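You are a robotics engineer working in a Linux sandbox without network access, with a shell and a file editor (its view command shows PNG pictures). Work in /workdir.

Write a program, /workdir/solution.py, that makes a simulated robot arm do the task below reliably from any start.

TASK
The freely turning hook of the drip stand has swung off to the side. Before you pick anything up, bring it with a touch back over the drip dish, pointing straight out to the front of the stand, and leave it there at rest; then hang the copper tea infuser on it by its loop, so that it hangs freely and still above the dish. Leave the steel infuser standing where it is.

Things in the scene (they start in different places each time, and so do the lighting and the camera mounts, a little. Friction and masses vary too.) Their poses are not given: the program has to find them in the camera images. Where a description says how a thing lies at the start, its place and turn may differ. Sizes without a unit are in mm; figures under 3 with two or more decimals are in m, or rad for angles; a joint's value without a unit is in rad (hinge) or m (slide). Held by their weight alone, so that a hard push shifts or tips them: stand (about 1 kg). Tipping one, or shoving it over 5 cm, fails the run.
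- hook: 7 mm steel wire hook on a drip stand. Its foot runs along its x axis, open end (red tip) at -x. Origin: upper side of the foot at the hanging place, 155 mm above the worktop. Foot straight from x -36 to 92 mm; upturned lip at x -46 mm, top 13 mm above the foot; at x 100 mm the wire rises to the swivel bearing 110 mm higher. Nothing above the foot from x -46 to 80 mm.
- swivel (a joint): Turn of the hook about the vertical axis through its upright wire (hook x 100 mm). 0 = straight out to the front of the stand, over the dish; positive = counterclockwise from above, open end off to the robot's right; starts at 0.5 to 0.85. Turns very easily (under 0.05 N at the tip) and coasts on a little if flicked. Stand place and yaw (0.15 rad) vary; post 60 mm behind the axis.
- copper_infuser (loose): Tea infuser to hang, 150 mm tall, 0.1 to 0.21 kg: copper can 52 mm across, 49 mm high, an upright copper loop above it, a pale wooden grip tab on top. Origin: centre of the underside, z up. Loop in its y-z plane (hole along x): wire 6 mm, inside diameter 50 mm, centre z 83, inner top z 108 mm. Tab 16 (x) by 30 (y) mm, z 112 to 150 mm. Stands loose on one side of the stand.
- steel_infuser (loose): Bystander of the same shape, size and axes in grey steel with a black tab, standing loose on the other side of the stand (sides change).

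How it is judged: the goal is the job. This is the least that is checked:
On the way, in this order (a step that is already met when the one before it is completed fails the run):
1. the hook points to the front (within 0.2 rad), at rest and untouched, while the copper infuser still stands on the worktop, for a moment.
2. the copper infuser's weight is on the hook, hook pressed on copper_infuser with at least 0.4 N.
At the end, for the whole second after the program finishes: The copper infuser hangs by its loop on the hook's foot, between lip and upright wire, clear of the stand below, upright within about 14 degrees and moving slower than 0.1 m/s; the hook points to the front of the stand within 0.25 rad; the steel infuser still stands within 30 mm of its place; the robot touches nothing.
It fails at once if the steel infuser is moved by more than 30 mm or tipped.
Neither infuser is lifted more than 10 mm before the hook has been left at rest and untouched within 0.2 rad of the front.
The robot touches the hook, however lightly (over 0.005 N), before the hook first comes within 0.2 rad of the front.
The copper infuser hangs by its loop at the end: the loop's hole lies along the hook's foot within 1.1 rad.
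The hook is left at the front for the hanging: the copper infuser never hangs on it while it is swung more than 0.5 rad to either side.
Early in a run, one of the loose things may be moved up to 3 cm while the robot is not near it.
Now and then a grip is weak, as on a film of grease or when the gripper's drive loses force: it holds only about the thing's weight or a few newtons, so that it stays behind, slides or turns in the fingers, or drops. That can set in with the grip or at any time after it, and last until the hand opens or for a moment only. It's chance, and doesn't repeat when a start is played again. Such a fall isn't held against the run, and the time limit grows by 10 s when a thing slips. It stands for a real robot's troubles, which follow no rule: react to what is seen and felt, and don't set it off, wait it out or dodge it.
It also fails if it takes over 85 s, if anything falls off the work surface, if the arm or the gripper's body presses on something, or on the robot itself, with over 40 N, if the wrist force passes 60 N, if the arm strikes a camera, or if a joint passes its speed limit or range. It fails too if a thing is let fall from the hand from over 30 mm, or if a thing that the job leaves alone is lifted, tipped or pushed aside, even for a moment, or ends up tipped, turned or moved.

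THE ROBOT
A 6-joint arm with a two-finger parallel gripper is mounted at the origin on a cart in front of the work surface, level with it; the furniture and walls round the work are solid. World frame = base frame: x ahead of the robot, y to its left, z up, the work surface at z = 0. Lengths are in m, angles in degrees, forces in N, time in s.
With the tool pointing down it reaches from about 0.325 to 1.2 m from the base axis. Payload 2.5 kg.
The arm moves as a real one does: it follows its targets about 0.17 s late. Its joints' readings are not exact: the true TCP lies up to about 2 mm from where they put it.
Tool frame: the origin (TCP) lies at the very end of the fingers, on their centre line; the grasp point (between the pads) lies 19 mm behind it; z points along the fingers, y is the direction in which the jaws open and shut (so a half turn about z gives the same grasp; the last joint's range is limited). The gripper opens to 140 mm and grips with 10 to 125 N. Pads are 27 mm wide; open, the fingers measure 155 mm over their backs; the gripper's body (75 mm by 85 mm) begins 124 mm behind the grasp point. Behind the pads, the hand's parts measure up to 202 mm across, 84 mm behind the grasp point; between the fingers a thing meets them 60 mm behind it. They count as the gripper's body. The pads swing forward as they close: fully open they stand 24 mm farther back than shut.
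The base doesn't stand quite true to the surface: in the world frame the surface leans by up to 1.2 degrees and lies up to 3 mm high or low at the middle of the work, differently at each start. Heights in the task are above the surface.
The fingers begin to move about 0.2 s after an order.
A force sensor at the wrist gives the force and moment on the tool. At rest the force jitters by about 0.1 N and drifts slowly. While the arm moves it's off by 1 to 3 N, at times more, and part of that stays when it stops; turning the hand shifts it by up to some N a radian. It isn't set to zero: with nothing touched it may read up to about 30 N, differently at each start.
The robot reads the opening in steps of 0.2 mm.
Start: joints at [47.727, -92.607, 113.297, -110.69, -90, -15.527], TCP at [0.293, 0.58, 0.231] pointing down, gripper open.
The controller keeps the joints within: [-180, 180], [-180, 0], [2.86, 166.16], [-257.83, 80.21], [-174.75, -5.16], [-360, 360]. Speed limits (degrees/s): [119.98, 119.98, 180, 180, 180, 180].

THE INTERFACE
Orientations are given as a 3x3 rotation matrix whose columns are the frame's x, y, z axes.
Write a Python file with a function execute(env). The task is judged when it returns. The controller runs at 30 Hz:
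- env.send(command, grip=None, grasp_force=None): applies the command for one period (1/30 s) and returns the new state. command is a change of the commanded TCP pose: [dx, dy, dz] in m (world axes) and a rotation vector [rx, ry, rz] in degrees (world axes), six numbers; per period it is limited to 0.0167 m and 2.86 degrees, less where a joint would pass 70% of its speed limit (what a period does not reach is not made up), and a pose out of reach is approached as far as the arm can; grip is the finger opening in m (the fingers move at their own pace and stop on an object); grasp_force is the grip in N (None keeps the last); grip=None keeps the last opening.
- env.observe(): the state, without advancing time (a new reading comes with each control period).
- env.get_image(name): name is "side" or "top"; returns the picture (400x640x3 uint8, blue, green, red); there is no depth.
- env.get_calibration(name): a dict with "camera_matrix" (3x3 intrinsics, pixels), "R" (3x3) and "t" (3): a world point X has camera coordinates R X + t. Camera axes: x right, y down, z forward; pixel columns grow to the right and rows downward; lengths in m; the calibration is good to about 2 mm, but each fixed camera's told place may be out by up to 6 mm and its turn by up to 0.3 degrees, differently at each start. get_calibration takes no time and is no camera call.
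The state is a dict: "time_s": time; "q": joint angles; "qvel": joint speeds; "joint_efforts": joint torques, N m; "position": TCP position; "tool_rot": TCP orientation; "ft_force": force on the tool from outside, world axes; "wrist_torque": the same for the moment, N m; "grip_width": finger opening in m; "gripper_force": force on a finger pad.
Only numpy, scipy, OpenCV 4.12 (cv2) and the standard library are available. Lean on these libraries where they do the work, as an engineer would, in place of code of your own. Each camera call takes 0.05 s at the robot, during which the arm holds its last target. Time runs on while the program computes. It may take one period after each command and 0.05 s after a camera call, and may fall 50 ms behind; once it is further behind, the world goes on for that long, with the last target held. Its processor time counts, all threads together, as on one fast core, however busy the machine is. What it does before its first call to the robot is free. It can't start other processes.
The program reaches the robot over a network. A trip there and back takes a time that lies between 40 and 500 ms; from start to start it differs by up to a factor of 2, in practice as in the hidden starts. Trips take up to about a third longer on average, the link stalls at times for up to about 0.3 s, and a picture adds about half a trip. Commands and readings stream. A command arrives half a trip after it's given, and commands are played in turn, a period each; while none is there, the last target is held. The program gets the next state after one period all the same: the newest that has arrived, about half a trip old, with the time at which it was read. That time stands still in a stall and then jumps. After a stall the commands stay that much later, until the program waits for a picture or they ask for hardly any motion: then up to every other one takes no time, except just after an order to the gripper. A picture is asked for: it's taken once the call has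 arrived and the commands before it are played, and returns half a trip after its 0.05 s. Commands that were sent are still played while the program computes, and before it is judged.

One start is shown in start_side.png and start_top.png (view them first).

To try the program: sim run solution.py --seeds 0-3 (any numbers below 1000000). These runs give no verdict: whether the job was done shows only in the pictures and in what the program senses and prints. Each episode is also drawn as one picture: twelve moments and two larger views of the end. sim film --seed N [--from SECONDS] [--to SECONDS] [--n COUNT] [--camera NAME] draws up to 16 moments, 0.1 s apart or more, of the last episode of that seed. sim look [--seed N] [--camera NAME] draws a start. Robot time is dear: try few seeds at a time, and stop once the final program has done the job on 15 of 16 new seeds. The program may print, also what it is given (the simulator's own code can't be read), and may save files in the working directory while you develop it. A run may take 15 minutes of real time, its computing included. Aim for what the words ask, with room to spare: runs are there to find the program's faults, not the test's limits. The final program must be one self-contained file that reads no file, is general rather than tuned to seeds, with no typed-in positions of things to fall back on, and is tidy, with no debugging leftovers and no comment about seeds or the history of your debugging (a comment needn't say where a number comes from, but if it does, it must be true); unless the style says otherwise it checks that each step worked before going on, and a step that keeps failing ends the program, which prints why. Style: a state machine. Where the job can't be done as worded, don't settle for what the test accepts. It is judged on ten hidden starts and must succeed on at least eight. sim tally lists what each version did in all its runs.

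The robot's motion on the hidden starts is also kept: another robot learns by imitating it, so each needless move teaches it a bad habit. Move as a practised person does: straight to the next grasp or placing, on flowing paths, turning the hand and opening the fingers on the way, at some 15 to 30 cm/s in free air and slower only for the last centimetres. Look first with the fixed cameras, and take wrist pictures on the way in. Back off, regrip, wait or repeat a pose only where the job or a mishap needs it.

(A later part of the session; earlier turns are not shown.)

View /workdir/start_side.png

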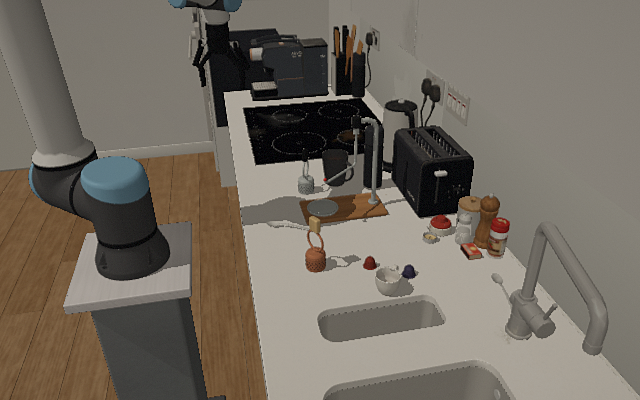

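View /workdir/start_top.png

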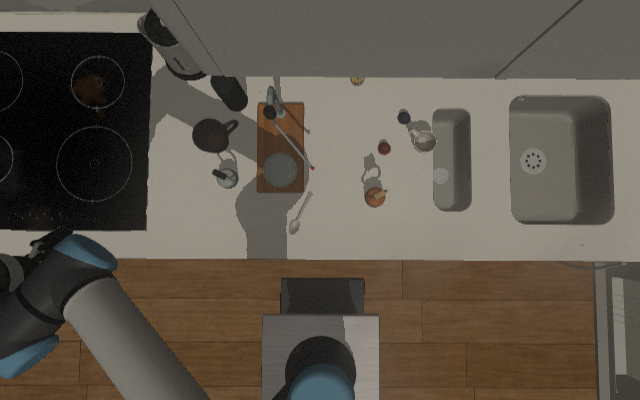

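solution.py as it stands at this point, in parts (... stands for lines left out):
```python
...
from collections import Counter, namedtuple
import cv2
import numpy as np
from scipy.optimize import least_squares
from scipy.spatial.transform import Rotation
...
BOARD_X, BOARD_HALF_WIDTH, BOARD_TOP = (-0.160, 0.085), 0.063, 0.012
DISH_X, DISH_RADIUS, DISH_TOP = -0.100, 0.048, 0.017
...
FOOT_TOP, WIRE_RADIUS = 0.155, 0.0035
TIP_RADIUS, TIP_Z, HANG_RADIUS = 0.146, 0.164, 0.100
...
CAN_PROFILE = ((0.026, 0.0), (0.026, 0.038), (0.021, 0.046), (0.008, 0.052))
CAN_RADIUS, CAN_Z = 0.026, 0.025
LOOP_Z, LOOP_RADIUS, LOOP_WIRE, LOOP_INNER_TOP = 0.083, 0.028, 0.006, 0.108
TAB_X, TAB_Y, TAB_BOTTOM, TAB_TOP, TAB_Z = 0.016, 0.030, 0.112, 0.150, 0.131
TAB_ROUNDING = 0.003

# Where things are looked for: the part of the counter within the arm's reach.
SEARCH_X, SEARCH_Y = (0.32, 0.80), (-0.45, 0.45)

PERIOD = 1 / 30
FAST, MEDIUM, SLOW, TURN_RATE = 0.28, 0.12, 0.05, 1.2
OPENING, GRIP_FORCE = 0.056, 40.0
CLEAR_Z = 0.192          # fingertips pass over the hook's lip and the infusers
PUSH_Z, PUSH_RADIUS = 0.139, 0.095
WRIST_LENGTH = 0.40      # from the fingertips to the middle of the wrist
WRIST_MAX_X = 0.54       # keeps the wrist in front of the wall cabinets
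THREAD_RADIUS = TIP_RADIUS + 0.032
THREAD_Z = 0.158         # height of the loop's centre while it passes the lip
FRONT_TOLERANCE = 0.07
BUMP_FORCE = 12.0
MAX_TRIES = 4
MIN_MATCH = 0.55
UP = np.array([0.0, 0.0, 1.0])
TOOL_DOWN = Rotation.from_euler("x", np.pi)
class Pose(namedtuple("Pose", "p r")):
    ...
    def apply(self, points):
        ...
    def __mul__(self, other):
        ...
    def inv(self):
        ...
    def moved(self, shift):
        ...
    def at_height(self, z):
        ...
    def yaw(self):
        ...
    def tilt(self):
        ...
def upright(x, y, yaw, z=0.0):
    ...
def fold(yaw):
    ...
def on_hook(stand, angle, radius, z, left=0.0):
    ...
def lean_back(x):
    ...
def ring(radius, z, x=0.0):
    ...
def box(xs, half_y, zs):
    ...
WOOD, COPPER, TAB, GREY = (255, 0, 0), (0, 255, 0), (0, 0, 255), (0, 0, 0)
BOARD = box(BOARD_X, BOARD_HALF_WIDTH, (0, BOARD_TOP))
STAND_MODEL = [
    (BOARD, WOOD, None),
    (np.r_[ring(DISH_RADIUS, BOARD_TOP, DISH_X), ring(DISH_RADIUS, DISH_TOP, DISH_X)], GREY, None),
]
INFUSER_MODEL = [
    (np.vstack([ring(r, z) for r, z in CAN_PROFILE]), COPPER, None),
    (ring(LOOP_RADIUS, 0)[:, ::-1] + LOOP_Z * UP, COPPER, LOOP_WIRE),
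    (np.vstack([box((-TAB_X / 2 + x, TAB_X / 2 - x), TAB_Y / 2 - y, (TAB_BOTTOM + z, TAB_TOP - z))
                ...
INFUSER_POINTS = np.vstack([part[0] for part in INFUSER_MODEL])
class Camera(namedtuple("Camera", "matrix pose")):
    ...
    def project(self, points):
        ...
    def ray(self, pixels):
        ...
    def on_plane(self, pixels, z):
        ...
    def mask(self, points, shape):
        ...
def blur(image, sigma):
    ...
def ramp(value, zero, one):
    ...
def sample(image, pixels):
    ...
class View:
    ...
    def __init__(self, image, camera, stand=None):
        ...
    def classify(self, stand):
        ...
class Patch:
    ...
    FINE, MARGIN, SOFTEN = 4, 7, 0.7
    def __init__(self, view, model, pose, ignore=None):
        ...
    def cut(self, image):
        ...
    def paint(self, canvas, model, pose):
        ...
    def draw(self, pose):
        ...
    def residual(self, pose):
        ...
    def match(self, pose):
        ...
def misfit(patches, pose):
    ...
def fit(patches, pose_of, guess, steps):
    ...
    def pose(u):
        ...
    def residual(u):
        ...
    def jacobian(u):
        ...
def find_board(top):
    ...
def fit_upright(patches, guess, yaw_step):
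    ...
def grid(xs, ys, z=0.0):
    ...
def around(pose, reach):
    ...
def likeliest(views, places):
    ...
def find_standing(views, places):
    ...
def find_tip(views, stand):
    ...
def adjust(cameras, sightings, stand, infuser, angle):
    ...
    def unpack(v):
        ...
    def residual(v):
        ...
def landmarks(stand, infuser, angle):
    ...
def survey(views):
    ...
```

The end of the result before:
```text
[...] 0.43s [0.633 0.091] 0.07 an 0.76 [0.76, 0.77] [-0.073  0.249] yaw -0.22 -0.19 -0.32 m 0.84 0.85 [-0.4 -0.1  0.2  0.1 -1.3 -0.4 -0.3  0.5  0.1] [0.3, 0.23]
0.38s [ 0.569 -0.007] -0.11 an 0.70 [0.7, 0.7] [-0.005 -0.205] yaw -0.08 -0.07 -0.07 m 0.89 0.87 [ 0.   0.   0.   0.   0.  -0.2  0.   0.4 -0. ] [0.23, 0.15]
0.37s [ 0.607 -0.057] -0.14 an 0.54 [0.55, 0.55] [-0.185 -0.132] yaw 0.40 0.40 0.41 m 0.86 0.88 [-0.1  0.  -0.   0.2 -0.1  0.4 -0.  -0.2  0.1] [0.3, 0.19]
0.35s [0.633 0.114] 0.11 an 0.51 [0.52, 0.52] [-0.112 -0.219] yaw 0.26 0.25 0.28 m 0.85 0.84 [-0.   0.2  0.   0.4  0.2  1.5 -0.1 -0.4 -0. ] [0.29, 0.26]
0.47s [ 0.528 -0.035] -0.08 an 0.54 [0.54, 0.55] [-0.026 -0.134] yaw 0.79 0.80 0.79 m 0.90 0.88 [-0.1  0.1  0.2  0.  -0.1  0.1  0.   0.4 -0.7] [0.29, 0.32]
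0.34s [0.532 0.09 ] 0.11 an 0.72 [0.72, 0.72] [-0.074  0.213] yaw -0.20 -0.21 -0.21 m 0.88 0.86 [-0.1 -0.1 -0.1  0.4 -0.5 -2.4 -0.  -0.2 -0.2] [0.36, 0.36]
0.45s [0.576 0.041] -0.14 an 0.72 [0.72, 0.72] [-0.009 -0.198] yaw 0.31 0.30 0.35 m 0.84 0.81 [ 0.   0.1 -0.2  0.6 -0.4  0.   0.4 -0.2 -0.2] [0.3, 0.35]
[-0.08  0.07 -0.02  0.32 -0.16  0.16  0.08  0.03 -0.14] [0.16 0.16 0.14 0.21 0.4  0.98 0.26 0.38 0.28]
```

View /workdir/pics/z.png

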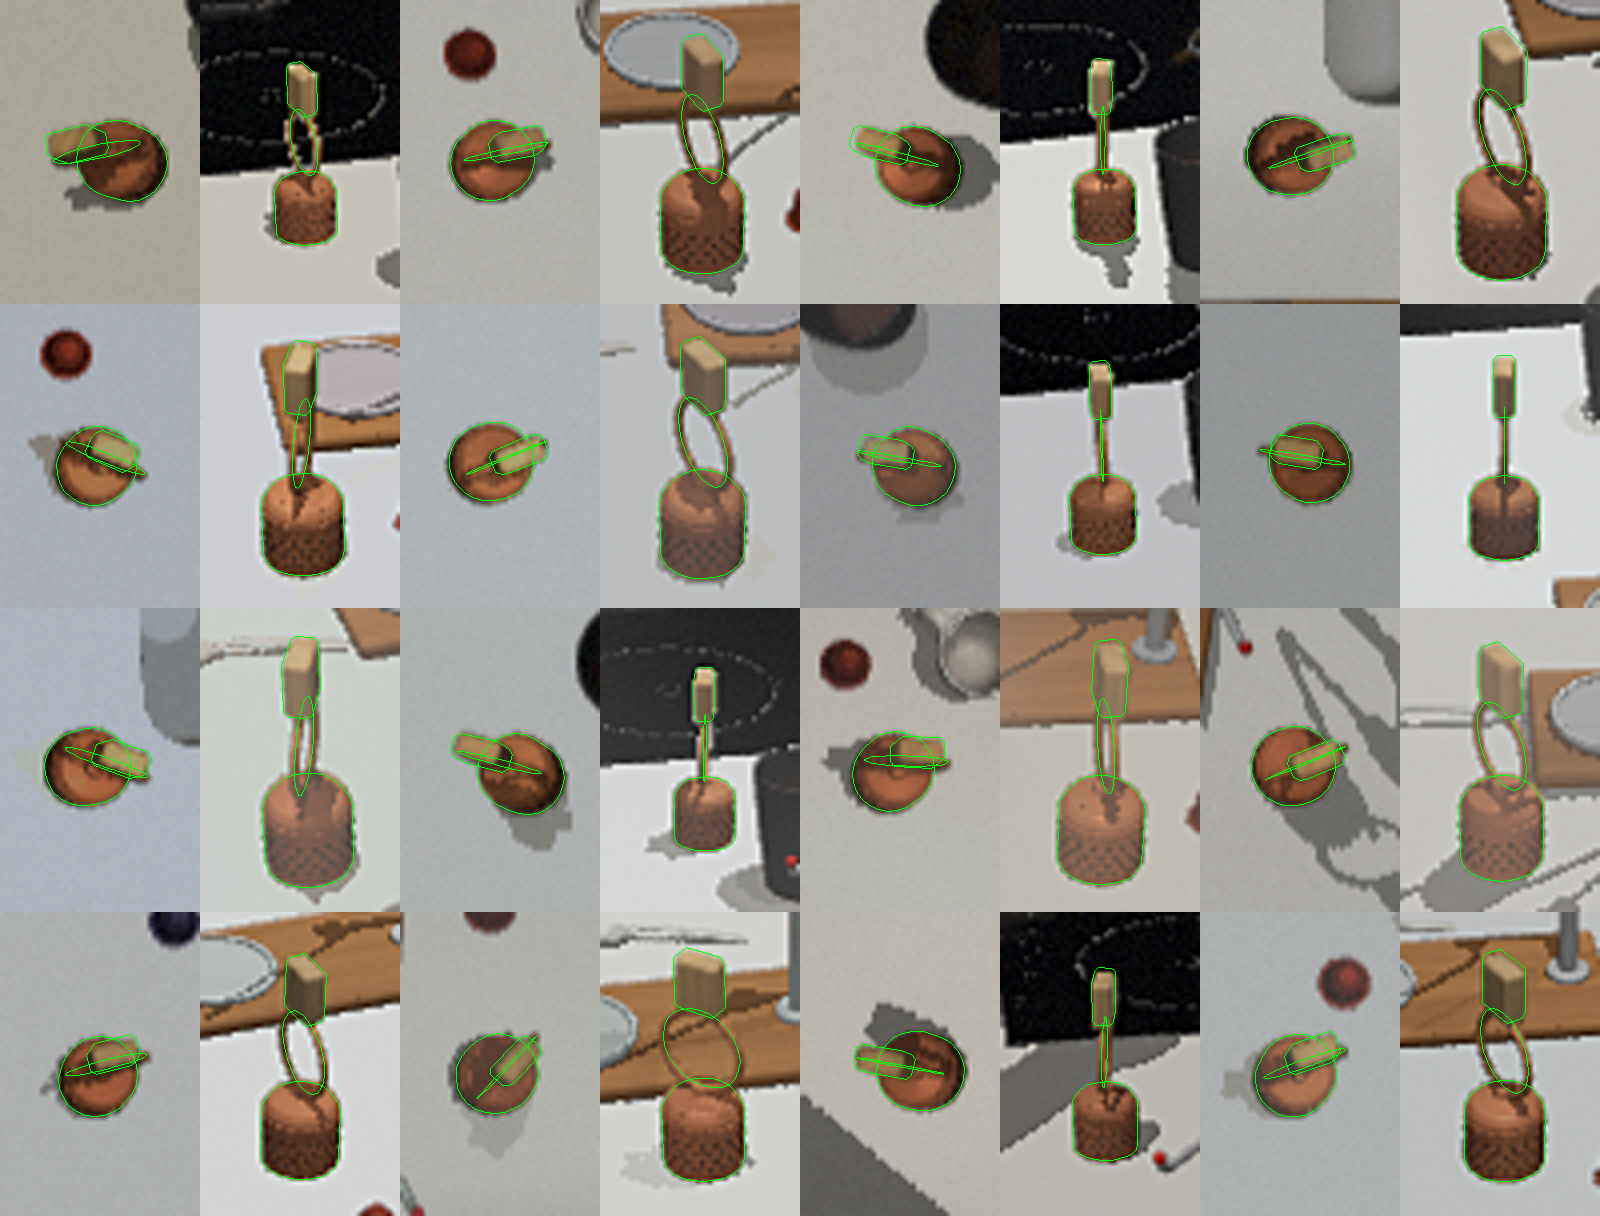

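```bash
cd /workdir; cat >> solution.py <<'E'


def find_held(view, expected):
    """The infuser in the fingers, which let it slide and turn only between the pads, or None."""
    pivot = upright(0, 0, 0, TAB_Z)

    def pose_of(x, z, swing):
        return expected * pivot * Pose(np.array([x, 0, z]), Rotation.from_rotvec([0, swing, 0])) * pivot.inv()

    guesses = [(0, z, swing) for z in np.arange(-0.03, 0.011, 0.005) for swing in np.arange(-0.5, 0.51, 0.05)]
    cans = view.camera.project([pose_of(*guess).apply(CAN_Z * UP) for guess in guesses])
    guess = guesses[np.argmax(sample(blur(view.copper, 5.0), cans))]
    patch = Patch(view, INFUSER_MODEL, pose_of(*guess))
    pose = fit([patch], pose_of, guess, [0.002, 0.002, 0.03])
    return pose if patch.match(pose) > MIN_MATCH else None


# ------------------------------------------------------------------ motion

class Arm:
    """Smooth tool paths and readings, in the worktop's frame."""
    SMOOTHING = np.hanning(13)[1:-1] / np.hanning(13).sum()

    def __init__(self, env):
        self.env = env
        self.worktop = upright(0, 0, 0)
        self.state = env.observe()
        self.sent = self.pose

    @property
    def pose(self):
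        return self.worktop.inv() * Pose(self.state["position"], Rotation.from_matrix(self.state["tool_rot"]))

    @property
    def target(self):
        return self.worktop.inv() * self.sent

    @property
    def force(self):
        return np.array(self.state["ft_force"])

    @property
    def width(self):
        return self.state["grip_width"]

    def step(self, target=None, grip=None):
        goal = self.sent if target is None else self.worktop * target
        command = np.r_[goal.p - self.sent.p, (goal.r * self.sent.r.inv()).as_rotvec(degrees=True)]
        self.state = self.env.send(command, grip=grip, grasp_force=None if grip is None else GRIP_FORCE)
        self.sent = goal

    def wait(self, seconds, until=None):
        for _ in range(round(seconds / PERIOD)):
            if until and until():
                return True
            self.step()
        return False

    def move(self, legs, grip=None, stop=None):
        """Flow through the (pose, speed) legs. False if stop() cut the move short."""
        start = self.target
        poses = [start] + [pose for pose, _ in legs]
        knots = np.array([np.r_[pose.p, (pose.r * start.r.inv()).as_rotvec()] for pose in poses])
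        change = np.diff(knots, axis=0)
        spans = np.maximum(np.linalg.norm(change[:, :3], axis=1) / [speed for _, speed in legs],
                           np.linalg.norm(change[:, 3:], axis=1) / TURN_RATE)
        times = np.r_[0, np.cumsum(spans + 1e-6)]
        margin = (len(self.SMOOTHING) - 1) * PERIOD
        ticks = np.arange(PERIOD - margin, times[-1] + margin + PERIOD, PERIOD)
        path = np.array([np.convolve(np.interp(ticks, times, k), self.SMOOTHING, "valid") for k in knots.T]).T
        for point in path:
            self.step(Pose(point[:3], Rotation.from_rotvec(point[3:]) * start.r), grip)
            grip = None
            if stop and stop():
                return False
        return True


# ----------------------------------------------------------- state machine

class GiveUp(Exception):
    """The job cannot go on."""


class Job:
    """Each state is a method that does one step, checks it and returns the next state."""

    def __init__(self, env):
        self.env, self.arm = env, Arm(env)
        self.cameras = {}
        for name in ("top", "side"):
            c = env.get_calibration(name)
            pose = Pose(np.array(c["t"]), Rotation.from_matrix(c["R"]))
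            self.cameras[name] = Camera(np.array(c["camera_matrix"]), pose)
        self.stand = self.infuser = self.hook_angle = self.in_hand = None

    def run(self):
        state, visits = self.survey, Counter()
        while state:
            visits[state] += 1
            if visits[state] > MAX_TRIES:
                raise GiveUp(f"step '{state.__name__}' keeps failing")
            print(f"{self.arm.state['time_s']:5.1f} s  {state.__name__}")
            state = state()

    def look(self, name):
        image = self.env.get_image(name)
        self.arm.state = self.env.observe()
        return View(image, self.cameras[name], self.stand)

    def settled_look(self):
        self.arm.wait(ARM_LAG)
        return self.look("side")

    def fork(self, angle, z, left=0.0):
        """Hand astride the hook's foot at the given angle."""
        frame = on_hook(self.stand, angle, PUSH_RADIUS, z, left)
        lean = lean_back(on_hook(self.stand, max(self.hook_angle, 0), PUSH_RADIUS, z).p[0])
        return Pose(frame.p, lean * frame.r * TOOL_DOWN)

    def survey(self):
        views = [self.look("top"), self.look("side")]
        scene = survey(views)
        if scene is None:
            return self.survey
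        self.arm.worktop, self.stand, self.infuser, self.hook_angle = scene
        self.cameras = {"top": views[0].camera, "side": views[1].camera}
        print('DBG',self.stand.p,self.stand.yaw,self.infuser.p,self.infuser.yaw,self.hook_angle)
        return self.turn_hook

    def turn_hook(self):
        arm, angle = self.arm, self.hook_angle
        reach = OPENING / 2 - WIRE_RADIUS
        above = self.fork(angle, CLEAR_Z, 0.008)
        via = Pose(on_hook(self.stand, angle - 0.6, 0.15, CLEAR_Z + 0.01).p, above.r)
        legs = [(via, FAST), (above, FAST), (self.fork(angle, PUSH_Z, 0.008), MEDIUM)]
        legs += [(self.fork(a, PUSH_Z, reach), 0.07) for a in np.linspace(angle - 0.1, 0.1, 4)]
        legs += [(self.fork(0, PUSH_Z, reach), 0.025), (self.fork(0, PUSH_Z, reach), 1)]
        arm.move(legs, grip=OPENING)
        print('DBG touching', find_tip([self.settled_look()], self.stand))
        arm.move([(self.fork(0, PUSH_Z, reach - 0.01), SLOW)])
        view = self.settled_look()
        print('DBG off', find_tip([view], self.stand))
        self.infuser = find_standing([view], around(self.infuser, 0.045)) or self.infuser
        print('DBG',self.infuser.p,self.infuser.yaw)
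        return self.approach

    def grasp_pose(self):
        x = max(self.infuser.p[0], on_hook(self.stand, 0, HANG_RADIUS, 0).p[0])
        r = lean_back(x) * TOOL_DOWN
        return self.infuser * Pose(0.134 * UP + r.apply(0.015 * UP), r)

    def approach(self):
        self.arm.move([(self.fork(0, CLEAR_Z, 0.008), 0.18), (self.grasp_pose().at_height(CLEAR_Z-0.005), FAST)])
        view = self.settled_look()
        self.infuser = find_standing([view], around(self.infuser, 0.045)) or self.infuser
        print('DBG',self.infuser.p,self.infuser.yaw, find_tip([view], self.stand))
        return self.grasp

    def grasp(self):
        arm, hand = self.arm, self.grasp_pose()
        arm.move([(hand.at_height(0.165), 0.15), (hand, 0.10)])
        arm.step(grip=0.0)
        arm.wait(2.0, until=lambda: arm.state["gripper_force"] > 20)
        self.in_hand = hand.inv() * self.infuser
        return self.carry

    def hand_for(self, radius, z):
        return on_hook(self.stand, 0, radius, z) * self.in_hand.inv()

    def carry(self):
        arm = self.arm
        goal = self.hand_for(THREAD_RADIUS, THREAD_Z - LOOP_Z)
        side = np.sign((self.stand.inv() * self.infuser).p[1])
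        via = on_hook(self.stand, 0, THREAD_RADIUS, THREAD_Z - LOOP_Z, 0.06 * side) * self.in_hand.inv()
        arm.move([(arm.target.moved(0.05 * UP), 0.15), (via, 0.22), (goal, 0.18)])
        view = self.settled_look()
        expected = arm.pose * self.in_hand
        seen = find_held(view, expected)
        print('DBG held', seen and ((expected.inv() * seen).p, (expected.inv() * seen).r.as_rotvec()), find_tip([view], self.stand))
        if seen is None:
            return None
        self.in_hand = arm.pose.inv() * seen
        return self.hang

    def hang(self):
        arm = self.arm
        z = FOOT_TOP - LOOP_INNER_TOP
        arm.move([(self.hand_for(TIP_RADIUS - 0.015, THREAD_Z - LOOP_Z), 0.09), (self.hand_for(HANG_RADIUS, z + 0.008), 0.09)])
        print('DBG t', arm.state['time_s'])
        arm.move([(self.hand_for(HANG_RADIUS, z - 0.003), 0.008)])
        arm.wait(0.5)
        print('DBG t', arm.state['time_s'])
        arm.step(grip=OPENING)
        arm.wait(2, until=lambda: arm.width > 0.04)
        arm.move([(arm.target * upright(0, 0, 0, -0.06), 0.15)])
        view = self.settled_look()
        expected = on_hook(self.stand, 0, HANG_RADIUS, z)
        seen = find_held(view, expected)
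        print('DBG hung', seen and ((expected.inv() * seen).p, (expected.inv() * seen).r.as_rotvec()), find_tip([view], self.stand))


def execute(env):
    try:
        Job(env).run()
    except GiveUp as reason:
        print("Stopped:", reason)
E
sed -i 's/^PERIOD = 1 \/ 30/PERIOD, ARM_LAG = 1 \/ 30, 0.17/' solution.py
cat > mkdev.py <<'E'
import sys
extra=open(sys.argv[1]).read() if len(sys.argv)>1 else ''
open('dev.py','w').write(open('solution.py').read()+'''
import pickle, time
np.set_printoptions(precision=4, suppress=True)
class Rec:
    def __init__(s,e): s.e=e; s.log=[]; s.imgs=[]
    def send(s,c,grip=None,grasp_force=None):
        st=s.e.send(c,grip=grip,grasp_force=grasp_force); s.log.append((np.array(c),grip,st)); return st
    def observe(s): return s.e.observe()
    def get_calibration(s,n): return s.e.get_calibration(n)
    def get_image(s,n):
        im=s.e.get_image(n); s.imgs.append((n,im,s.e.observe())); return im
_execute=execute
def execute(env):
    r=Rec(env)
    try: _execute(r)
    finally:
        n='/workdir/logs/%d.pkl'%(time.time()*1000%1e8); print(n)
        pickle.dump(dict(log=r.log,imgs=r.imgs,cal={n:env.get_calibration(n) for n in('top','side')}),open(n,'wb'))
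'''+extra)
E
mkdir -p logs; python3 mkdev.py; sim run dev.py --seeds 1-2; python3 -c "import matplotlib"
```

```text
seed 1: ran (20.09 s, 0.15 s of it while the program computed)
  peaks (forces smoothed over 0.04 s; joint_speed as a share of its limit): {'wrist_N': 39.69, 'joint_speed': 0.31}
  printed:
      0.0 s  survey
    DBG [0.6138 0.0061 0.    ] 0.12635467686604882 [0.5373 0.3619 0.    ] 0.22926900291411376 0.6247008257696139
      0.5 s  turn_hook
    DBG touching (np.float64(-0.13999999999999946), [array([304.3389, 176.4941])])
    DBG off (np.float64(-0.13999999999999946), [array([304.2856, 176.4646])])
    DBG [0.5366 0.3619 0.    ] 0.22743781139384098
      6.7 s  approach
    DBG [0.5368 0.3619 0.    ] 0.2381315135608564 (np.float64(-0.13999999999999946), [array([304.2647, 176.4613])])
      9.1 s  grasp
     10.6 s  carry
    DBG held (array([-0.0015,  0.    ,  0.0021]), array([-0.   ,  0.006,  0.   ])) (np.float64(-0.13999999999999946), [array([304.3266, 176.4596])])
     13.6 s  hang
    DBG t 14.8417
    DBG t 17.075
    DBG hung (array([ 0.0025, -0.    ,  0.0039]), array([ 0.    , -0.0016,  0.    ])) (np.float64(-0.16499999999999948), [array([303.941 , 175.6626])])
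    /workdir/logs/16707719.pkl
seed 2: ran (19.42 s, 0.18 s of it while the program computed)
  peaks (forces smoothed over 0.04 s; joint_speed as a share of its limit): {'wrist_N': 31.0, 'joint_speed': 0.29}
  printed:
      0.0 s  survey
    DBG [0.6913 0.0162 0.    ] -0.12092369754634541 [0.5617 0.3111 0.    ] -0.263124595890265 0.7117780231909224
      0.4 s  turn_hook
    DBG touching (np.float64(-0.06499999999999939), [array([327.131 , 180.6347])])
    DBG off (np.float64(-0.0699999999999994), [array([327.0277, 180.6078])])
    DBG [0.571  0.3406 0.    ] -0.2702418562771797
      6.8 s  approach
    DBG [0.571  0.3406 0.    ] -0.26758711473951546 (np.float64(-0.0699999999999994), [array([327.022 , 180.6271])])
      8.9 s  grasp
     10.3 s  carry
    DBG held (array([0.0025, 0.    , 0.004 ]), array([-0.   , -0.017, -0.   ])) (np.float64(-0.0699999999999994), [array([327.0363, 180.603 ])])
     12.9 s  hang
    DBG t 14.175
    DBG t 16.4083
    DBG hung (array([ 0.003 , -0.    ,  0.0124]), array([ 0.   , -0.007, -0.   ])) (np.float64(-0.1949999999999995), [array([327.2976, 177.6324])])
    /workdir/logs/16705045.pkl
seed 1 drawn, picture: /workdir/pics/film_18_1.png
seed 2 drawn, picture: /workdir/pics/film_18_2.png
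2 run
Traceback (most recent call last):
  File "<string>", line 1, in <module>
    import matplotlib
ModuleNotFoundError: No module named 'matplotlib'
```

View /workdir/pics/film_18_2.png

```bash
cd /workdir; cat > pl.py <<'E'
import pickle,sys,numpy as np,cv2
np.set_printoptions(precision=1,suppress=True,linewidth=200)
d=pickle.load(open(sys.argv[1],'rb')); a,b,k=map(float,sys.argv[2:5])
f0=d['log'][0][2]['ft_force']; p=d['log'][0][2]['position'].copy()
for i,(c,g,s) in enumerate(d['log']):
    p=p+c[:3]
    if a<=s['time_s']<=b and (i%k==0 or g is not None): print('%.2f'%s['time_s'],p*1e3,(s['position']-p)*1e3,s['ft_force']-f0,'%.1f %.1f'%(s['grip_width']*1e3,s['gripper_force']),g)
E
cat > im.py <<'E'
import pickle,sys,numpy as np,cv2
rows=[]
for f in sys.argv[1:]:
    d=pickle.load(open(f,'rb'))
    rows.append([cv2.resize(im[90:290,240:420],None,fx=2,fy=2,interpolation=cv2.INTER_CUBIC) for n,im,s in d['imgs'][2:] ])
t=sum(rows,[]); t+=[t[0]*0]*(-len(t)%5)
cv2.imwrite('pics/z.png',np.vstack([np.hstack(t[i:i+5]) for i in range(0,len(t),5)]))
E
python3 pl.py logs/16705045.pkl 0 20 4; python3 im.py logs/*
```

View /workdir/pics/z.png

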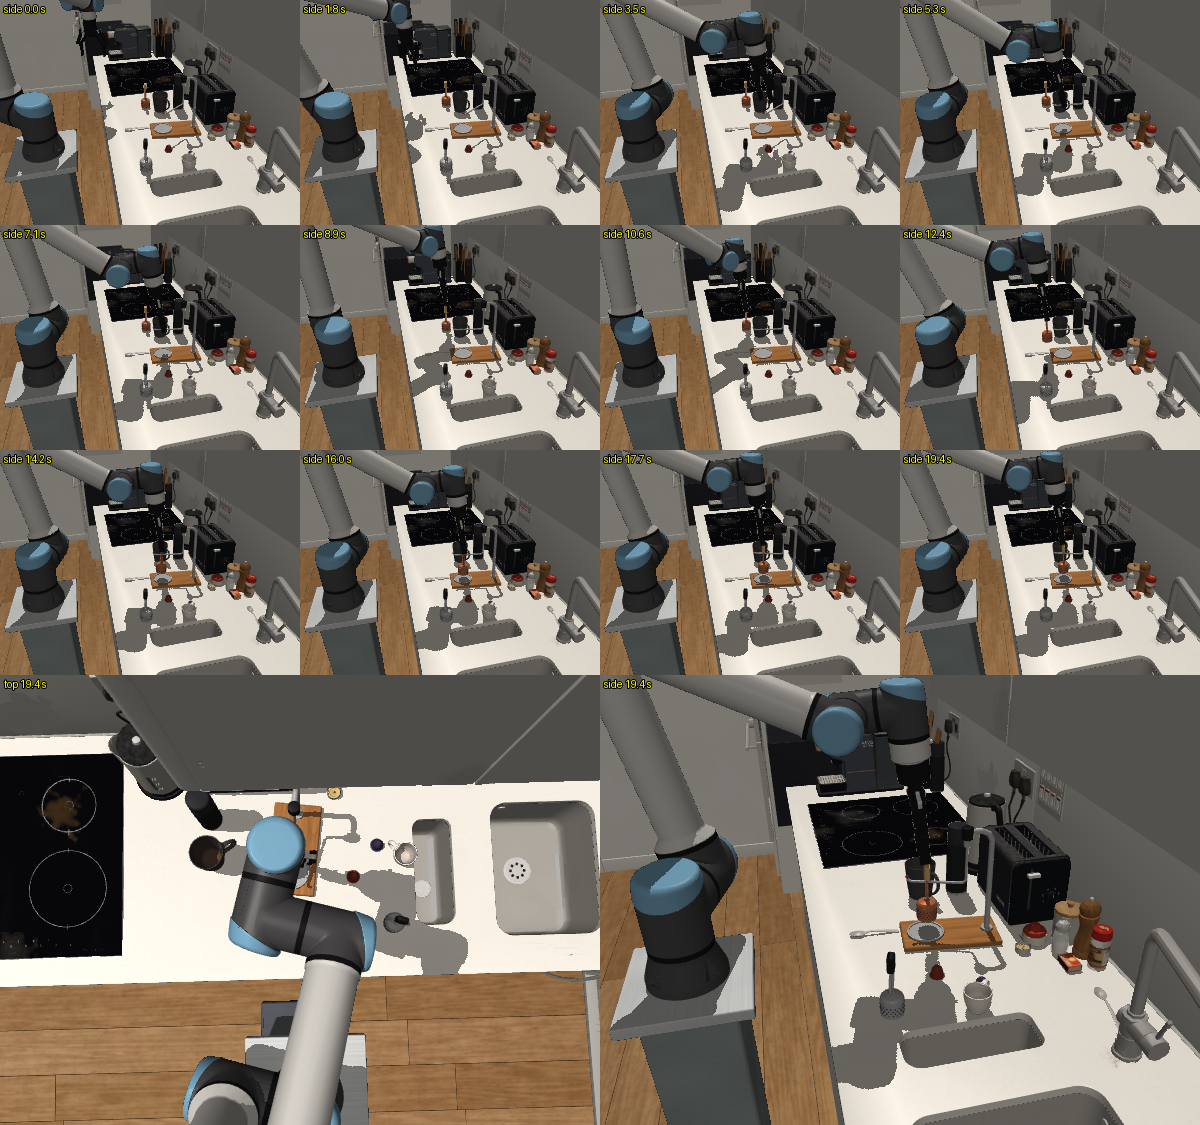

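```text
0.60 [292.6 580.4 231.2] [-0.   0.1  0. ] [0. 0. 0.] 139.9 0.0 0.056
0.73 [295.8 573.  230.9] [-3.3  7.5  0.4] [-0.   0.   0.1] 139.9 0.0 None
0.87 [307.6 546.2 229.5] [-14.8  33.8   1.7] [-0.1  0.4  0.2] 139.9 0.0 None
1.00 [322.5 512.2 227.7] [-26.7  61.1   3.2] [-0.5  2.   0.5] 117.7 0.0 None
1.13 [337.5 478.  225.9] [-32.1  73.8   3.9] [-0.2  0.1  1. ] 84.3 0.0 None
1.27 [352.5 443.9 224.2] [-33.3  77.1   4.1] [-1.7 -0.8  0.4] 56.3 0.0 None
1.40 [367.5 409.7 222.4] [-33.5  77.8   4.3] [ 1.  -1.4 -1.5] 56.1 0.0 None
1.53 [382.4 375.6 220.6] [-33.5  77.9   4.2] [ 0.5  0.7 -1.8] 56.1 0.0 None
1.67 [397.4 341.4 218.9] [-33.5  78.    4.2] [-1.   0.5 -0.6] 56.1 0.0 None
1.80 [412.4 307.3 217.1] [-33.5  78.1   4.2] [-0.3  0.3 -0.3] 56.1 0.0 None
1.93 [427.4 273.1 215.3] [-33.5  78.1   4.2] [-2.  -0.2 -0. ] 56.1 0.0 None
2.07 [442.4 239.  213.6] [-33.5  78.1   4.2] [ 0.8 -0.6 -0.9] 56.1 0.0 None
2.20 [457.4 204.8 211.8] [-33.6  78.2   4.1] [-0.3  1.2 -0.8] 56.1 0.0 None
2.33 [472.3 170.7 210. ] [-33.5  78.2   4.1] [ 0.3  0.6 -0.7] 56.1 0.0 None
2.47 [487.3 136.6 208.2] [-33.6  78.2   4.1] [-0.6 -0.6 -0.3] 56.1 0.0 None
2.60 [502.3 102.4 206.5] [-33.6  78.3   4.1] [0.1 0.1 0.4] 56.1 0.0 None
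2.73 [517.3  68.3 204.7] [-33.6  78.4   4. ] [ 0.7  0.8 -1.5] 56.1 0.0 None
2.87 [532.9  34.7 202.8] [-34.3  77.9   4.1] [-0.9  0.3  0.4] 56.1 0.0 None
3.00 [555.1   6.5 199.7] [-41.5  71.9   5.5] [ 0.1 -0.6  0.5] 56.1 0.0 None
3.13 [583.9 -15.4 195.1] [-54.4  60.5   8.2] [-0.3 -0.7  0.9] 56.1 0.0 None
3.27 [603.6 -29.4 186.5] [-53.5  45.2  14.1] [-1.4 -1.  -0.3] 56.1 0.0 None
3.40 [607.2 -31.8 171.9] [-31.1  23.9  24.7] [ 0.1 -1.   1. ] 56.1 0.0 None
3.53 [607.3 -31.6 155.9] [-10.5   7.6  32.8] [ 2.3 -0.8  1.2] 56.1 0.0 None
3.67 [606.5 -29.9 142.9] [-1.6 -0.2 32.6] [ 0.1 -1.7  0.8] 56.1 0.0 None
3.80 [603.3 -23.7 138.9] [ 3.5 -7.6 21.3] [0.1 0.2 0.9] 56.1 0.0 None
3.93 [599.1 -15.5 138.9] [  7.3 -14.5   8.3] [ 0.5 -0.2 -0. ] 56.1 0.0 None
4.07 [595.6  -6.9 139. ] [  8.2 -18.1   1.8] [ 0.8 -0.8 -0.9] 56.1 0.0 None
4.20 [593.8   2.2 139.1] [  6.4 -19.8   0.2] [-0.5 -0.1  0.3] 56.1 0.0 None
4.33 [593.   11.4 139.2] [  3.7 -20.7  -0.2] [ 0.3 -0.2 -0.2] 56.1 0.0 None
4.47 [593.1  20.7 139.2] [  1.4 -21.1  -0.2] [-0.9  0.5  0.5] 56.1 0.1 None
4.60 [594.2  30.  139.3] [ -0.7 -21.2  -0.2] [-0.2 -0.4  0.7] 56.1 0.0 None
4.73 [595.7  38.4 139.4] [ -2.5 -20.3  -0.2] [ 0.4 -0.8  1.3] 56.1 0.0 None
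4.87 [597.   43.6 139.5] [ -3.  -16.3  -0.2] [-0.3 -0.3  0.1] 56.1 0.0 None
5.00 [598.1  46.9 139.5] [ -2.8 -11.2  -0.2] [-1.  -0.5 -1.5] 56.1 0.0 None
5.13 [599.   49.6 139.6] [-2.4 -7.8 -0.1] [-0.7 -0.7 -0.2] 56.1 0.0 None
5.27 [599.3  50.5 139.6] [-1.6 -4.8 -0.1] [-0.3 -0.2  0.3] 56.1 0.0 None
5.40 [599.3  50.6 139.6] [-0.6 -2.  -0. ] [-0.8  0.4  0.1] 56.1 0.0 None
5.80 [599.3  50.5 139.6] [ 0. -0. -0.] [-0.5 -0.5  0.2] 56.1 0.0 None
5.93 [599.2  49.1 139.6] [ 0.2  1.4 -0. ] [-0.6 -0.4  0.2] 56.1 0.0 None
6.07 [598.6  44.3 139.5] [0.8 6.1 0.1] [-0.7 -0.2  0.3] 56.1 0.0 None
6.20 [598.2  41.  139.5] [1. 8. 0.] [-0.3  0.2 -0.1] 56.1 0.0 None
6.33 [598.1  40.6 139.5] [0.6 4.7 0. ] [-0.5 -0.1 -0. ] 56.1 0.0 None
6.47 [598.1  40.6 139.5] [ 0.2  1.5 -0. ] [-0.5 -0.2  0.2] 56.1 0.0 None
6.86 [598.1  40.5 140.7] [ 0.   0.2 -1.2] [-0.6 -0.2  0.2] 56.1 0.0 None
6.99 [597.9  38.9 152.6] [  0.3   1.7 -13.1] [-0.6 -0.3  0.1] 56.1 0.0 None
7.12 [597.4  36.7 174.7] [  0.5   3.7 -33.6] [-0.  -0.1 -0.4] 56.1 0.0 None
7.26 [596.   48.3 189.7] [  1.7  -9.1 -39.3] [-0.6 -0.7 -0.4] 56.1 0.0 None
7.39 [593.2  81.1 192.1] [  4.4 -43.1 -23.3] [-1.2 -1.2  0.1] 56.1 0.0 None
7.53 [590.2 118.3 191.8] [  6.6 -71.1  -7.4] [ 0.3 -1.8  1.8] 56.1 0.0 None
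7.66 [587.1 155.5 191.6] [  7.4 -81.9  -1.2] [ 0.6 -1.4  1.1] 56.1 0.0 None
7.79 [584.  192.7 191.3] [  7.5 -84.4   0.2] [-1.5 -0.   0.2] 56.1 0.0 None
7.92 [581.  229.9 191.1] [  7.6 -84.9   0.5] [-1.4 -0.8  1. ] 56.1 0.0 None
8.06 [577.9 267.1 190.8] [  7.5 -85.1   0.5] [-1.1 -0.3  1.4] 56.1 0.0 None
8.19 [574.9 304.1 190.6] [  7.6 -84.9   0.6] [ 0.1 -1.1  1. ] 56.1 0.0 None
8.32 [572.6 331.5 190.4] [  6.8 -75.1   0.6] [-0.9 -0.3  0.3] 56.1 0.0 None
8.46 [572.1 338.2 190.3] [  4.3 -45.3   0.4] [ 1.  -0.4 -0. ] 56.1 0.0 None
8.59 [572.  338.3 190.3] [  1.8 -16.7   0.2] [-0.   1.2 -1.3] 56.1 0.0 None
8.98 [572.  338.3 190. ] [ 0.  -0.2  0.3] [-0.5 -0.3  0.1] 56.1 0.0 None
9.12 [572.1 338.3 183.1] [-0.  -0.1  7.2] [-0.5 -0.3  0.3] 56.1 0.0 None
9.24 [572.2 338.4 167.4] [-0.  -0.2 22.5] [-0.5 -0.2  0.3] 56.1 0.0 None
9.38 [572.2 338.6 153. ] [ 0.1 -0.2 31.2] [-0.7 -0.3  1.4] 56.1 0.0 None
9.52 [572.3 338.7 139.7] [ 0.1 -0.2 31.7] [-0.9 -1.  -0.4] 56.1 0.0 None
9.65 [572.3 338.8 127.7] [-0.  -0.3 29.3] [ 0.2 -1.2  0.4] 56.1 0.0 None
9.78 [572.4 338.9 122.8] [ 0.  -0.2 20.8] [-1.1 -0.9 -0.2] 56.1 0.0 None
9.92 [572.4 338.9 122.5] [-0.1 -0.1  9. ] [-1.  -0.8 -0.3] 56.1 0.0 0.0
10.05 [572.4 338.9 122.5] [-0.2 -0.1  2.3] [-0.6 -0.2  0.2] 56.1 0.0 None
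10.18 [572.4 338.9 122.5] [-0.1 -0.1  0.4] [-0.8 -0.5 -0. ] 56.1 0.0 None
10.32 [572.4 338.9 122.5] [-0. -0.  0.] [-0.5 -1.   0. ] 35.7 0.1 None
10.45 [572.3 338.8 123.5] [ 0.1  0.  -0.9] [-0.5 -0.2  1. ] 28.9 39.0 None
10.58 [572.3 338.7 133.5] [  0.2   0.1 -10.9] [-0.4 -0.3  0.8] 28.9 39.0 None
10.72 [572.2 338.5 152.4] [ -0.1   0.3 -28.9] [-0.4  0.2 -2. ] 28.9 39.2 None
10.85 [570.9 332.1 168.7] [  1.1   6.5 -37.3] [-0.8 -0.7 -2. ] 28.9 39.2 None
10.98 [566.3 309.6 175. ] [  5.7  28.6 -27.7] [-0.2  0.7 -1.4] 28.9 39.2 None
11.12 [560.6 281.1 177.7] [ 10.6  51.4 -14.4] [-1.5  1.6 -0.3] 28.9 39.2 None
11.25 [554.8 252.5 180.4] [12.7 61.8 -8. ] [-1.2  0.3 -1. ] 28.9 39.2 None
11.38 [549.  223.8 183. ] [13.3 64.5 -6.4] [-0.7 -1.4 -1.8] 28.9 39.2 None
11.52 [543.2 195.2 185.6] [13.4 64.9 -6.1] [-0.3 -0.3 -2.1] 28.9 39.2 None
11.64 [537.4 166.5 188.2] [13.8 66.9 -6.2] [-0.9 -0.3 -2. ] 28.9 39.2 None
11.78 [531.6 137.9 190.9] [13.5 65.1 -6. ] [-0.9 -0.3 -0.3] 28.9 39.2 None
11.92 [526.  109.5 193.4] [13.3 64.9 -5.9] [-0.3  0.2 -1. ] 28.9 39.2 None
12.05 [521.6  83.3 194.5] [11.9 62.4 -4.4] [-0.5 -0.3 -1. ] 28.9 39.2 None
12.18 [518.6  59.3 194.4] [ 9.3 58.2 -1.9] [ 0.5 -0.3 -1.2] 28.9 39.2 None
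12.32 [516.3  40.7 194.2] [ 6.9 50.2 -0.3] [-0.2 -0.3 -0.9] 28.9 39.2 None
12.44 [515.7  35.5 194.2] [ 4.3 32.3  0.1] [ 0.1 -0.8 -0.8] 28.9 39.2 None
12.58 [515.7  35.5 194.2] [ 1.6 11.7 -0. ] [-0.6 -1.9 -1.8] 28.9 39.2 None
12.97 [515.9  35.4 194.2] [-0.3  0.2 -0.2] [-0.7 -0.3 -1.2] 28.9 39.2 None
13.11 [520.   34.9 193.8] [-4.5  0.6  0.2] [-0.5 -0.3 -1.3] 28.9 39.2 None
13.24 [530.5  33.7 192.9] [-14.5   1.8   1. ] [-1.  -0.1 -1.4] 28.9 39.2 None
13.38 [542.4  32.2 191.9] [-23.    2.8   1.7] [-0.8 -0.3 -1.7] 28.9 39.2 None
13.51 [554.2  30.8 190.8] [-26.2   3.2   2.3] [-0.6  0.  -1.1] 28.9 39.2 None
13.64 [565.3  29.5 187.5] [-26.3   3.1   4.6] [-0.4 -0.7 -0.9] 28.9 39.2 None
13.78 [575.5  28.3 181.5] [-24.8   2.9   9.4] [-0.3 -0.3 -0.8] 28.9 39.2 None
13.91 [585.3  27.2 175.1] [-23.3   2.7  12.9] [-0.6 -0.1 -0.6] 28.9 39.2 None
14.04 [591.6  26.5 171.1] [-19.1   2.2  11.8] [-0.8 -0.3 -1.1] 28.9 39.2 None
14.18 [592.7  26.4 170.4] [-10.5   1.2   6.4] [ 0.1 -0.3 -1.1] 28.9 39.2 None
14.31 [592.7  26.4 170.3] [-3.6  0.4  2.1] [ 0.4  0.1 -2. ] 28.9 39.2 None
14.44 [592.7  26.4 169.6] [-1.   0.1  1.1] [-0.3 -0.4 -1.2] 28.9 39.2 None
14.57 [592.7  26.4 168.5] [-0.3  0.   1.7] [-0.6 -0.1 -1.2] 28.9 39.2 None
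14.71 [592.7  26.4 167.5] [-0.2  0.   2.1] [-0.4 -0.1 -1.2] 28.9 39.2 None
14.84 [592.7  26.4 166.4] [-0.1 -0.   2.2] [-0.7 -0.3 -1.4] 28.9 39.2 None
14.97 [592.7  26.4 165.3] [-0.1  0.   2.2] [-0.8 -0.4 -1.2] 28.9 39.2 None
15.11 [592.7  26.4 164.3] [-0.1 -0.   2.2] [-1.   0.  -1.2] 28.9 39.2 None
15.24 [592.7  26.4 163.2] [-0.1  0.   2.3] [-0.9 -0.1 -1.2] 28.9 39.2 None
15.38 [592.7  26.4 162.1] [-0.  -0.   2.4] [-0.7  0.1  1.1] 28.9 39.4 None
15.51 [592.7  26.5 161.1] [ 0.3 -0.1  2.8] [-2.2  0.1  7.7] 28.9 40.0 None
15.64 [592.7  26.5 160.1] [ 0.8 -0.2  3.4] [-3.4  0.1 15.1] 28.9 40.7 None
15.78 [592.7  26.5 159.5] [ 1.3 -0.4  3.5] [-4.7  0.3 22.7] 28.9 41.4 None
15.91 [592.7  26.5 159.4] [ 1.7 -0.5  3.1] [-4.8  0.4 27. ] 28.6 38.5 None
16.04 [592.7  26.5 159.4] [ 2.  -0.6  2.9] [-5.4  1.7 29.3] 28.6 38.0 None
16.18 [592.7  26.5 159.4] [ 2.2 -0.7  2.8] [-5.   0.2 30.6] 28.6 38.1 None
16.31 [592.7  26.5 159.4] [ 2.2 -0.6  2.8] [-5.   0.1 31. ] 28.6 38.2 None
16.44 [592.7  26.5 159.4] [ 2.2 -0.6  2.8] [-5.   0.1 30.8] 28.6 38.2 0.056
16.57 [592.7  26.5 159.4] [ 2.2 -0.6  2.8] [-5.   0.2 31. ] 28.6 38.2 None
16.71 [592.7  26.5 159.4] [ 2.2 -0.6  2.8] [-5.   0.1 31. ] 28.6 38.2 None
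16.84 [592.7  26.5 159.5] [ 0.4 -0.1  0.5] [-1.1 -0.3 -0.4] 49.0 0.0 None
16.98 [592.2  26.5 163.8] [ 0.5 -0.1 -4.4] [-0.5 -0.4  0.2] 56.1 0.0 None
17.11 [590.4  26.6 179.3] [  2.2  -0.1 -19.8] [-0.5 -0.2 -0.2] 56.1 0.0 None
17.24 [588.1  26.6 199.1] [  3.9  -0.1 -35.8] [-0.4  0.2 -0.6] 56.1 0.0 None
17.38 [586.2  26.7 214.6] [  4.4  -0.1 -38.9] [-0.5  1.2 -0.2] 56.1 0.0 None
17.51 [585.7  26.7 218.9] [  3.1  -0.1 -25.3] [-0.5 -0.4 -0.5] 56.1 0.0 None
17.64 [585.7  26.7 219. ] [ 1.5 -0.1 -9.6] [-1.1 -0.6  1.5] 56.1 0.0 None
```

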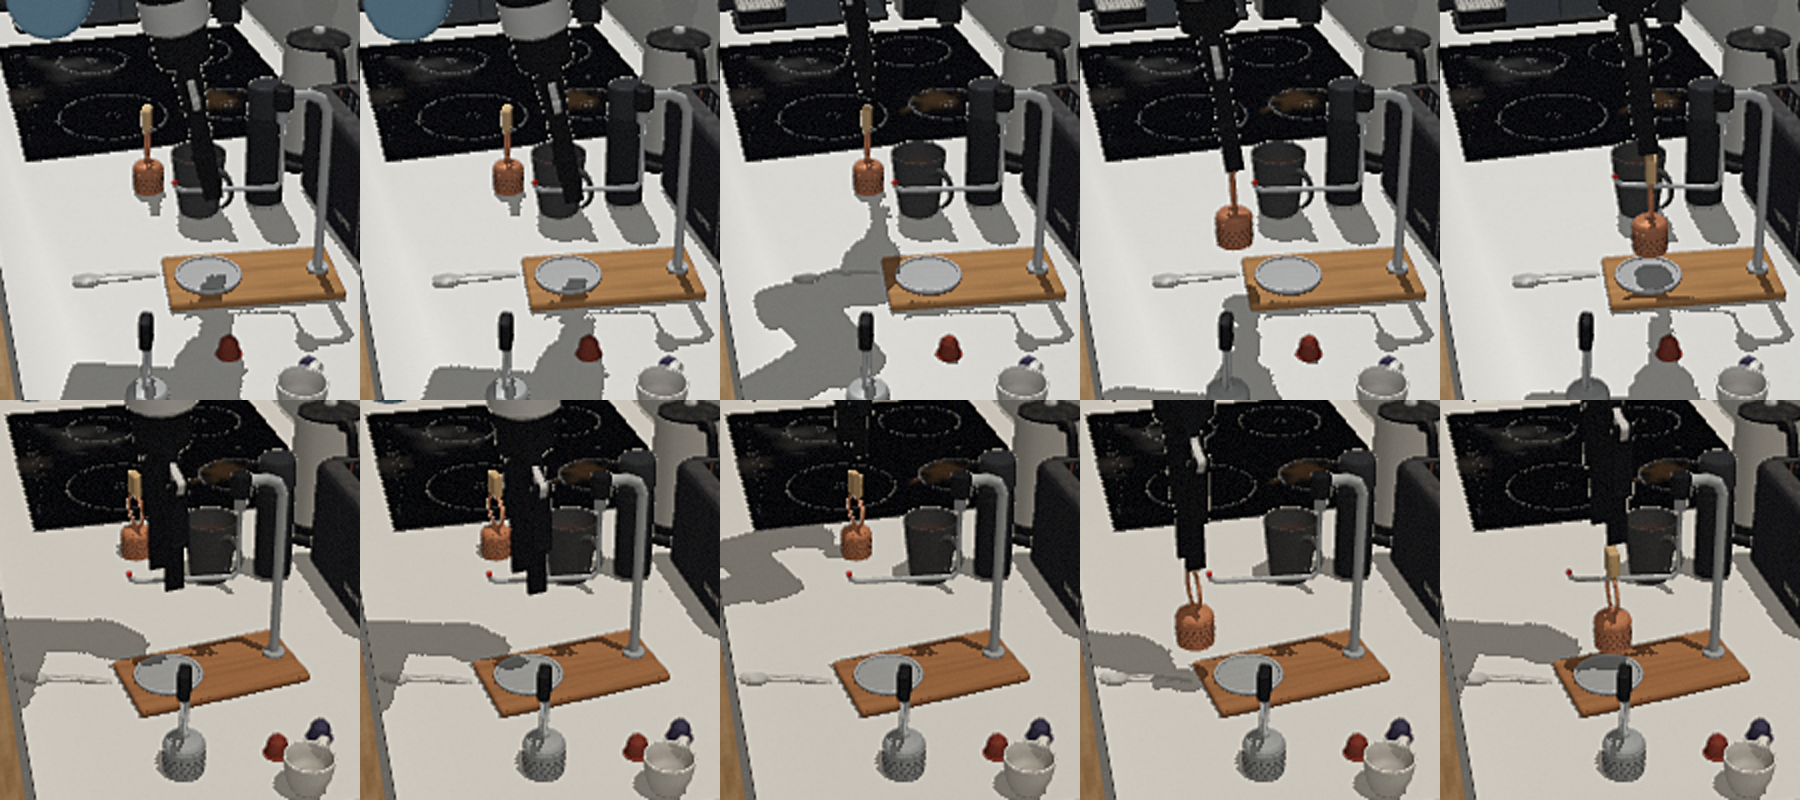

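```bash
cd /workdir; cat > x1.py <<'E'

def turn_hook(self):
    arm, angle = self.arm, self.hook_angle
    reach = OPENING / 2 - WIRE_RADIUS
    above = self.fork(angle, CLEAR_Z, 0.008)
    via = Pose(on_hook(self.stand, angle - 0.6, 0.15, CLEAR_Z + 0.01).p, above.r)
    legs = [(via, FAST), (above, FAST), (self.fork(angle, PUSH_Z, 0.008), MEDIUM)]
    e=0.12
    legs += [(self.fork(e+a, PUSH_Z, reach), v) for a,v in ((0.28,0.05),(0.18,0.04),(0.08,0.028),(0,0.016))]
    arm.move(legs, grip=OPENING)
    print('DBG first', find_tip([self.settled_look()], self.stand)[0]-e)
    arm.move([(self.fork(0, PUSH_Z, reach), 0.007)])
    a=find_tip([self.settled_look()], self.stand)[0]
    print('DBG creep', a)
    arm.move([(self.fork(0, PUSH_Z, reach - 0.01), SLOW)])
    view = self.settled_look()
    self.infuser = find_standing([view], around(self.infuser, 0.045)) or self.infuser
    print('DBG',self.infuser.p,self.infuser.yaw)
    arm.worktop = arm.worktop*upright(*self.stand.r.apply([0,a*PUSH_RADIUS,0])[:2],0)
    self.a=a
    return self.approach
def hand_for(self, radius, z):
    return on_hook(self.stand, self.a, radius, z) * self.in_hand.inv()
def hang(self):
    arm = self.arm
    z = FOOT_TOP - LOOP_INNER_TOP
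    arm.move([(self.hand_for(TIP_RADIUS - 0.015, THREAD_Z - LOOP_Z), 0.09), (self.hand_for(HANG_RADIUS, z + 0.005), 0.09)])
    print('DBG t', arm.state['time_s'])
    f=[]
    for i in range(90):
        arm.step(arm.target.moved(-0.006*PERIOD*UP)); f.append(arm.force[2])
        if i>8 and f[-1]-np.median(f[:-2])>1.5: break
    print('DBG contact', (arm.pose*self.in_hand).p[2]-z, i)
    arm.step(arm.target.at_height(arm.pose.p[2]+0.0004))
    arm.wait(0.2)
    arm.step(grip=OPENING)
    arm.wait(2, until=lambda: arm.width > 0.04)
    arm.move([(arm.target * upright(0, 0, 0, -0.06), 0.15)])
    view = self.settled_look()
    expected = on_hook(self.stand, self.a, HANG_RADIUS, z)
    seen = find_held(view, expected)
    print('DBG hung', seen and ((expected.inv() * seen).p, (expected.inv() * seen).r.as_rotvec()), find_tip([view], self.stand))
Job.turn_hook=turn_hook; Job.hang=hang; Job.hand_for=hand_for
E
python3 mkdev.py x1.py; sim run dev.py --seeds 1-5 | cut -c1-170
```

```text
seed 1: ran (22.47 s, 0.14 s of it while the program computed)
  peaks (forces smoothed over 0.04 s; joint_speed as a share of its limit): {'wrist_N': 8.09, 'joint_speed': 0.31}
  printed:
      0.0 s  survey
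    DBG [0.6138 0.0061 0.    ] 0.12635467686604882 [0.5373 0.3619 0.    ] 0.22926900291411376 0.6247008257696139
      0.5 s  turn_hook
    DBG first -0.15499999999999936
    DBG creep -0.13999999999999946
    DBG [0.5367 0.362  0.    ] 0.22956313856357255
      9.7 s  approach
    DBG [0.5369 0.362  0.    ] 0.2367680599613611 (np.float64(-0.13999999999999946), [array([304.3061, 176.4595])])
     12.1 s  grasp
     13.6 s  carry
    DBG held (array([ 0.0024,  0.    , -0.0021]), array([0.    , 0.0114, 0.    ])) (np.float64(-0.13999999999999946), [array([304.287 , 176.4751])])
     16.4 s  hang
    DBG t 17.65
    DBG contact -0.0025210148993533715 46
    DBG hung (array([ 0.0002,  0.    , -0.006 ]), array([ 0.   ,  0.011, -0.   ])) (np.float64(-0.13499999999999945), [array([303.9948, 176.7105])])
    /workdir/logs/16955315.pkl
seed 2: ran (21.57 s, 0.12 s of it while the program computed)
  peaks (forces smoothed over 0.04 s; joint_speed as a share of its limit): {'wrist_N': 6.06, 'joint_speed': 0.29}
  printed:
      0.0 s  survey
    DBG [0.6913 0.0162 0.    ] -0.12092369754634541 [0.5617 0.3111 0.    ] -0.263124595890265 0.7117780231909224
      0.4 s  turn_hook
    DBG first -0.06999999999999929
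    DBG creep -0.0699999999999994
    DBG [0.571  0.3405 0.    ] -0.27143752203081783
      9.7 s  approach
    DBG [0.5709 0.3403 0.    ] -0.2687041334857556 (np.float64(-0.0699999999999994), [array([327.0533, 180.6216])])
     11.9 s  grasp
     13.3 s  carry
    DBG held (array([0.0007, 0.    , 0.001 ]), array([ 0.    , -0.0007, -0.    ])) (np.float64(-0.0699999999999994), [array([327.0636, 180.6064])])
     15.8 s  hang
    DBG t 17.1083
    DBG contact -0.000499361533554496 35
    DBG hung (array([ 0.0006,  0.    , -0.    ]), array([ 0.   , -0.007,  0.   ])) (np.float64(-0.05999999999999939), [array([327.1804, 180.84  ])])
    /workdir/logs/16955849.pkl
seed 3: stopped at 6.34 s: the program stopped with an error, or used up its computing time (6.34 s, 0.14 s of it while the program computed)
  peaks (forces smoothed over 0.04 s; joint_speed as a share of its limit): {'wrist_N': 1.66, 'joint_speed': 0.32}
  printed:
    Traceback (most recent call last):
      File "/workdir/dev.py", line 618, in execute
        try: _execute(r)
             ~~~~~~~~^^^
      File "/workdir/dev.py", line 601, in execute
        Job(env).run()
        ~~~~~~~~~~~~^^
      File "/workdir/dev.py", line 500, in run
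        state = state()
      File "/workdir/dev.py", line 632, in turn_hook
        print('DBG first', find_tip([self.settled_look()], self.stand)[0]-e)
                           ~~~~~~~~~~~~~~~~~~~~~~~~~~~~~~~~~~~~~~~~~~~^^^
    TypeError: 'NoneType' object is not subscriptable
      0.0 s  survey
    DBG [ 0.6096 -0.0346  0.    ] 0.02826281562657711 [ 0.4003 -0.2833  0.    ] 0.3248210793706145 0.5283325471640118
      0.6 s  turn_hook
    /workdir/logs/16870567.pkl
seed 4: ran (22.28 s, 0.17 s of it while the program computed)
  peaks (forces smoothed over 0.04 s; joint_speed as a share of its limit): {'wrist_N': 9.75, 'joint_speed': 0.35}
  printed:
      0.0 s  survey
    DBG [0.6236 0.0251 0.    ] -0.13345144440454235 [ 0.4407 -0.2127  0.    ] 0.35834976419256104 0.7256119064686964
      0.6 s  turn_hook
    DBG first 0.005000000000000782
    DBG creep 0.01500000000000068
    DBG [ 0.4409 -0.2125  0.    ] 0.3646084506215425
     10.3 s  approach
    DBG [ 0.4409 -0.2125  0.    ] 0.36213279133603854 None
     12.4 s  grasp
     14.0 s  carry
    DBG held (array([-0.0034,  0.    ,  0.0014]), array([ 0.    ,  0.0126, -0.    ])) (np.float64(0.010000000000000675), [array([299.5778, 179.1123])])
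     16.5 s  hang
    DBG t 17.8083
    DBG contact 0.0010411015327231876 30
    DBG hung (array([-0.0001,  0.    ,  0.0016]), array([ 0.    , -0.0051,  0.    ])) (np.float64(0.02500000000000069), [array([299.5901, 179.6154])])
    /workdir/logs/16966482.pkl
seed 5: stopped at 4.03 s: the force at the wrist passed 60 N (4.03 s, 0.17 s of it while the program computed)
  peaks (forces smoothed over 0.04 s; joint_speed as a share of its limit): {'wrist_N': 61.12, 'joint_speed': 0.29}
  printed:
      0.0 s  survey
    DBG [0.6625 0.0147 0.    ] -0.07149430398145575 [ 0.4859 -0.1482  0.    ] -0.4188453912680957 0.5384401508815436
      0.5 s  turn_hook
    /workdir/logs/16913115.pkl
seed 1 drawn, picture: /workdir/pics/film_23_1.png
seed 2 drawn, picture: /workdir/pics/film_23_2.png
seed 3 drawn, picture: /workdir/pics/film_23_3.png
seed 4 drawn, picture: /workdir/pics/film_23_4.png
seed 5 drawn, picture: /workdir/pics/film_23_5.png
5 run
```

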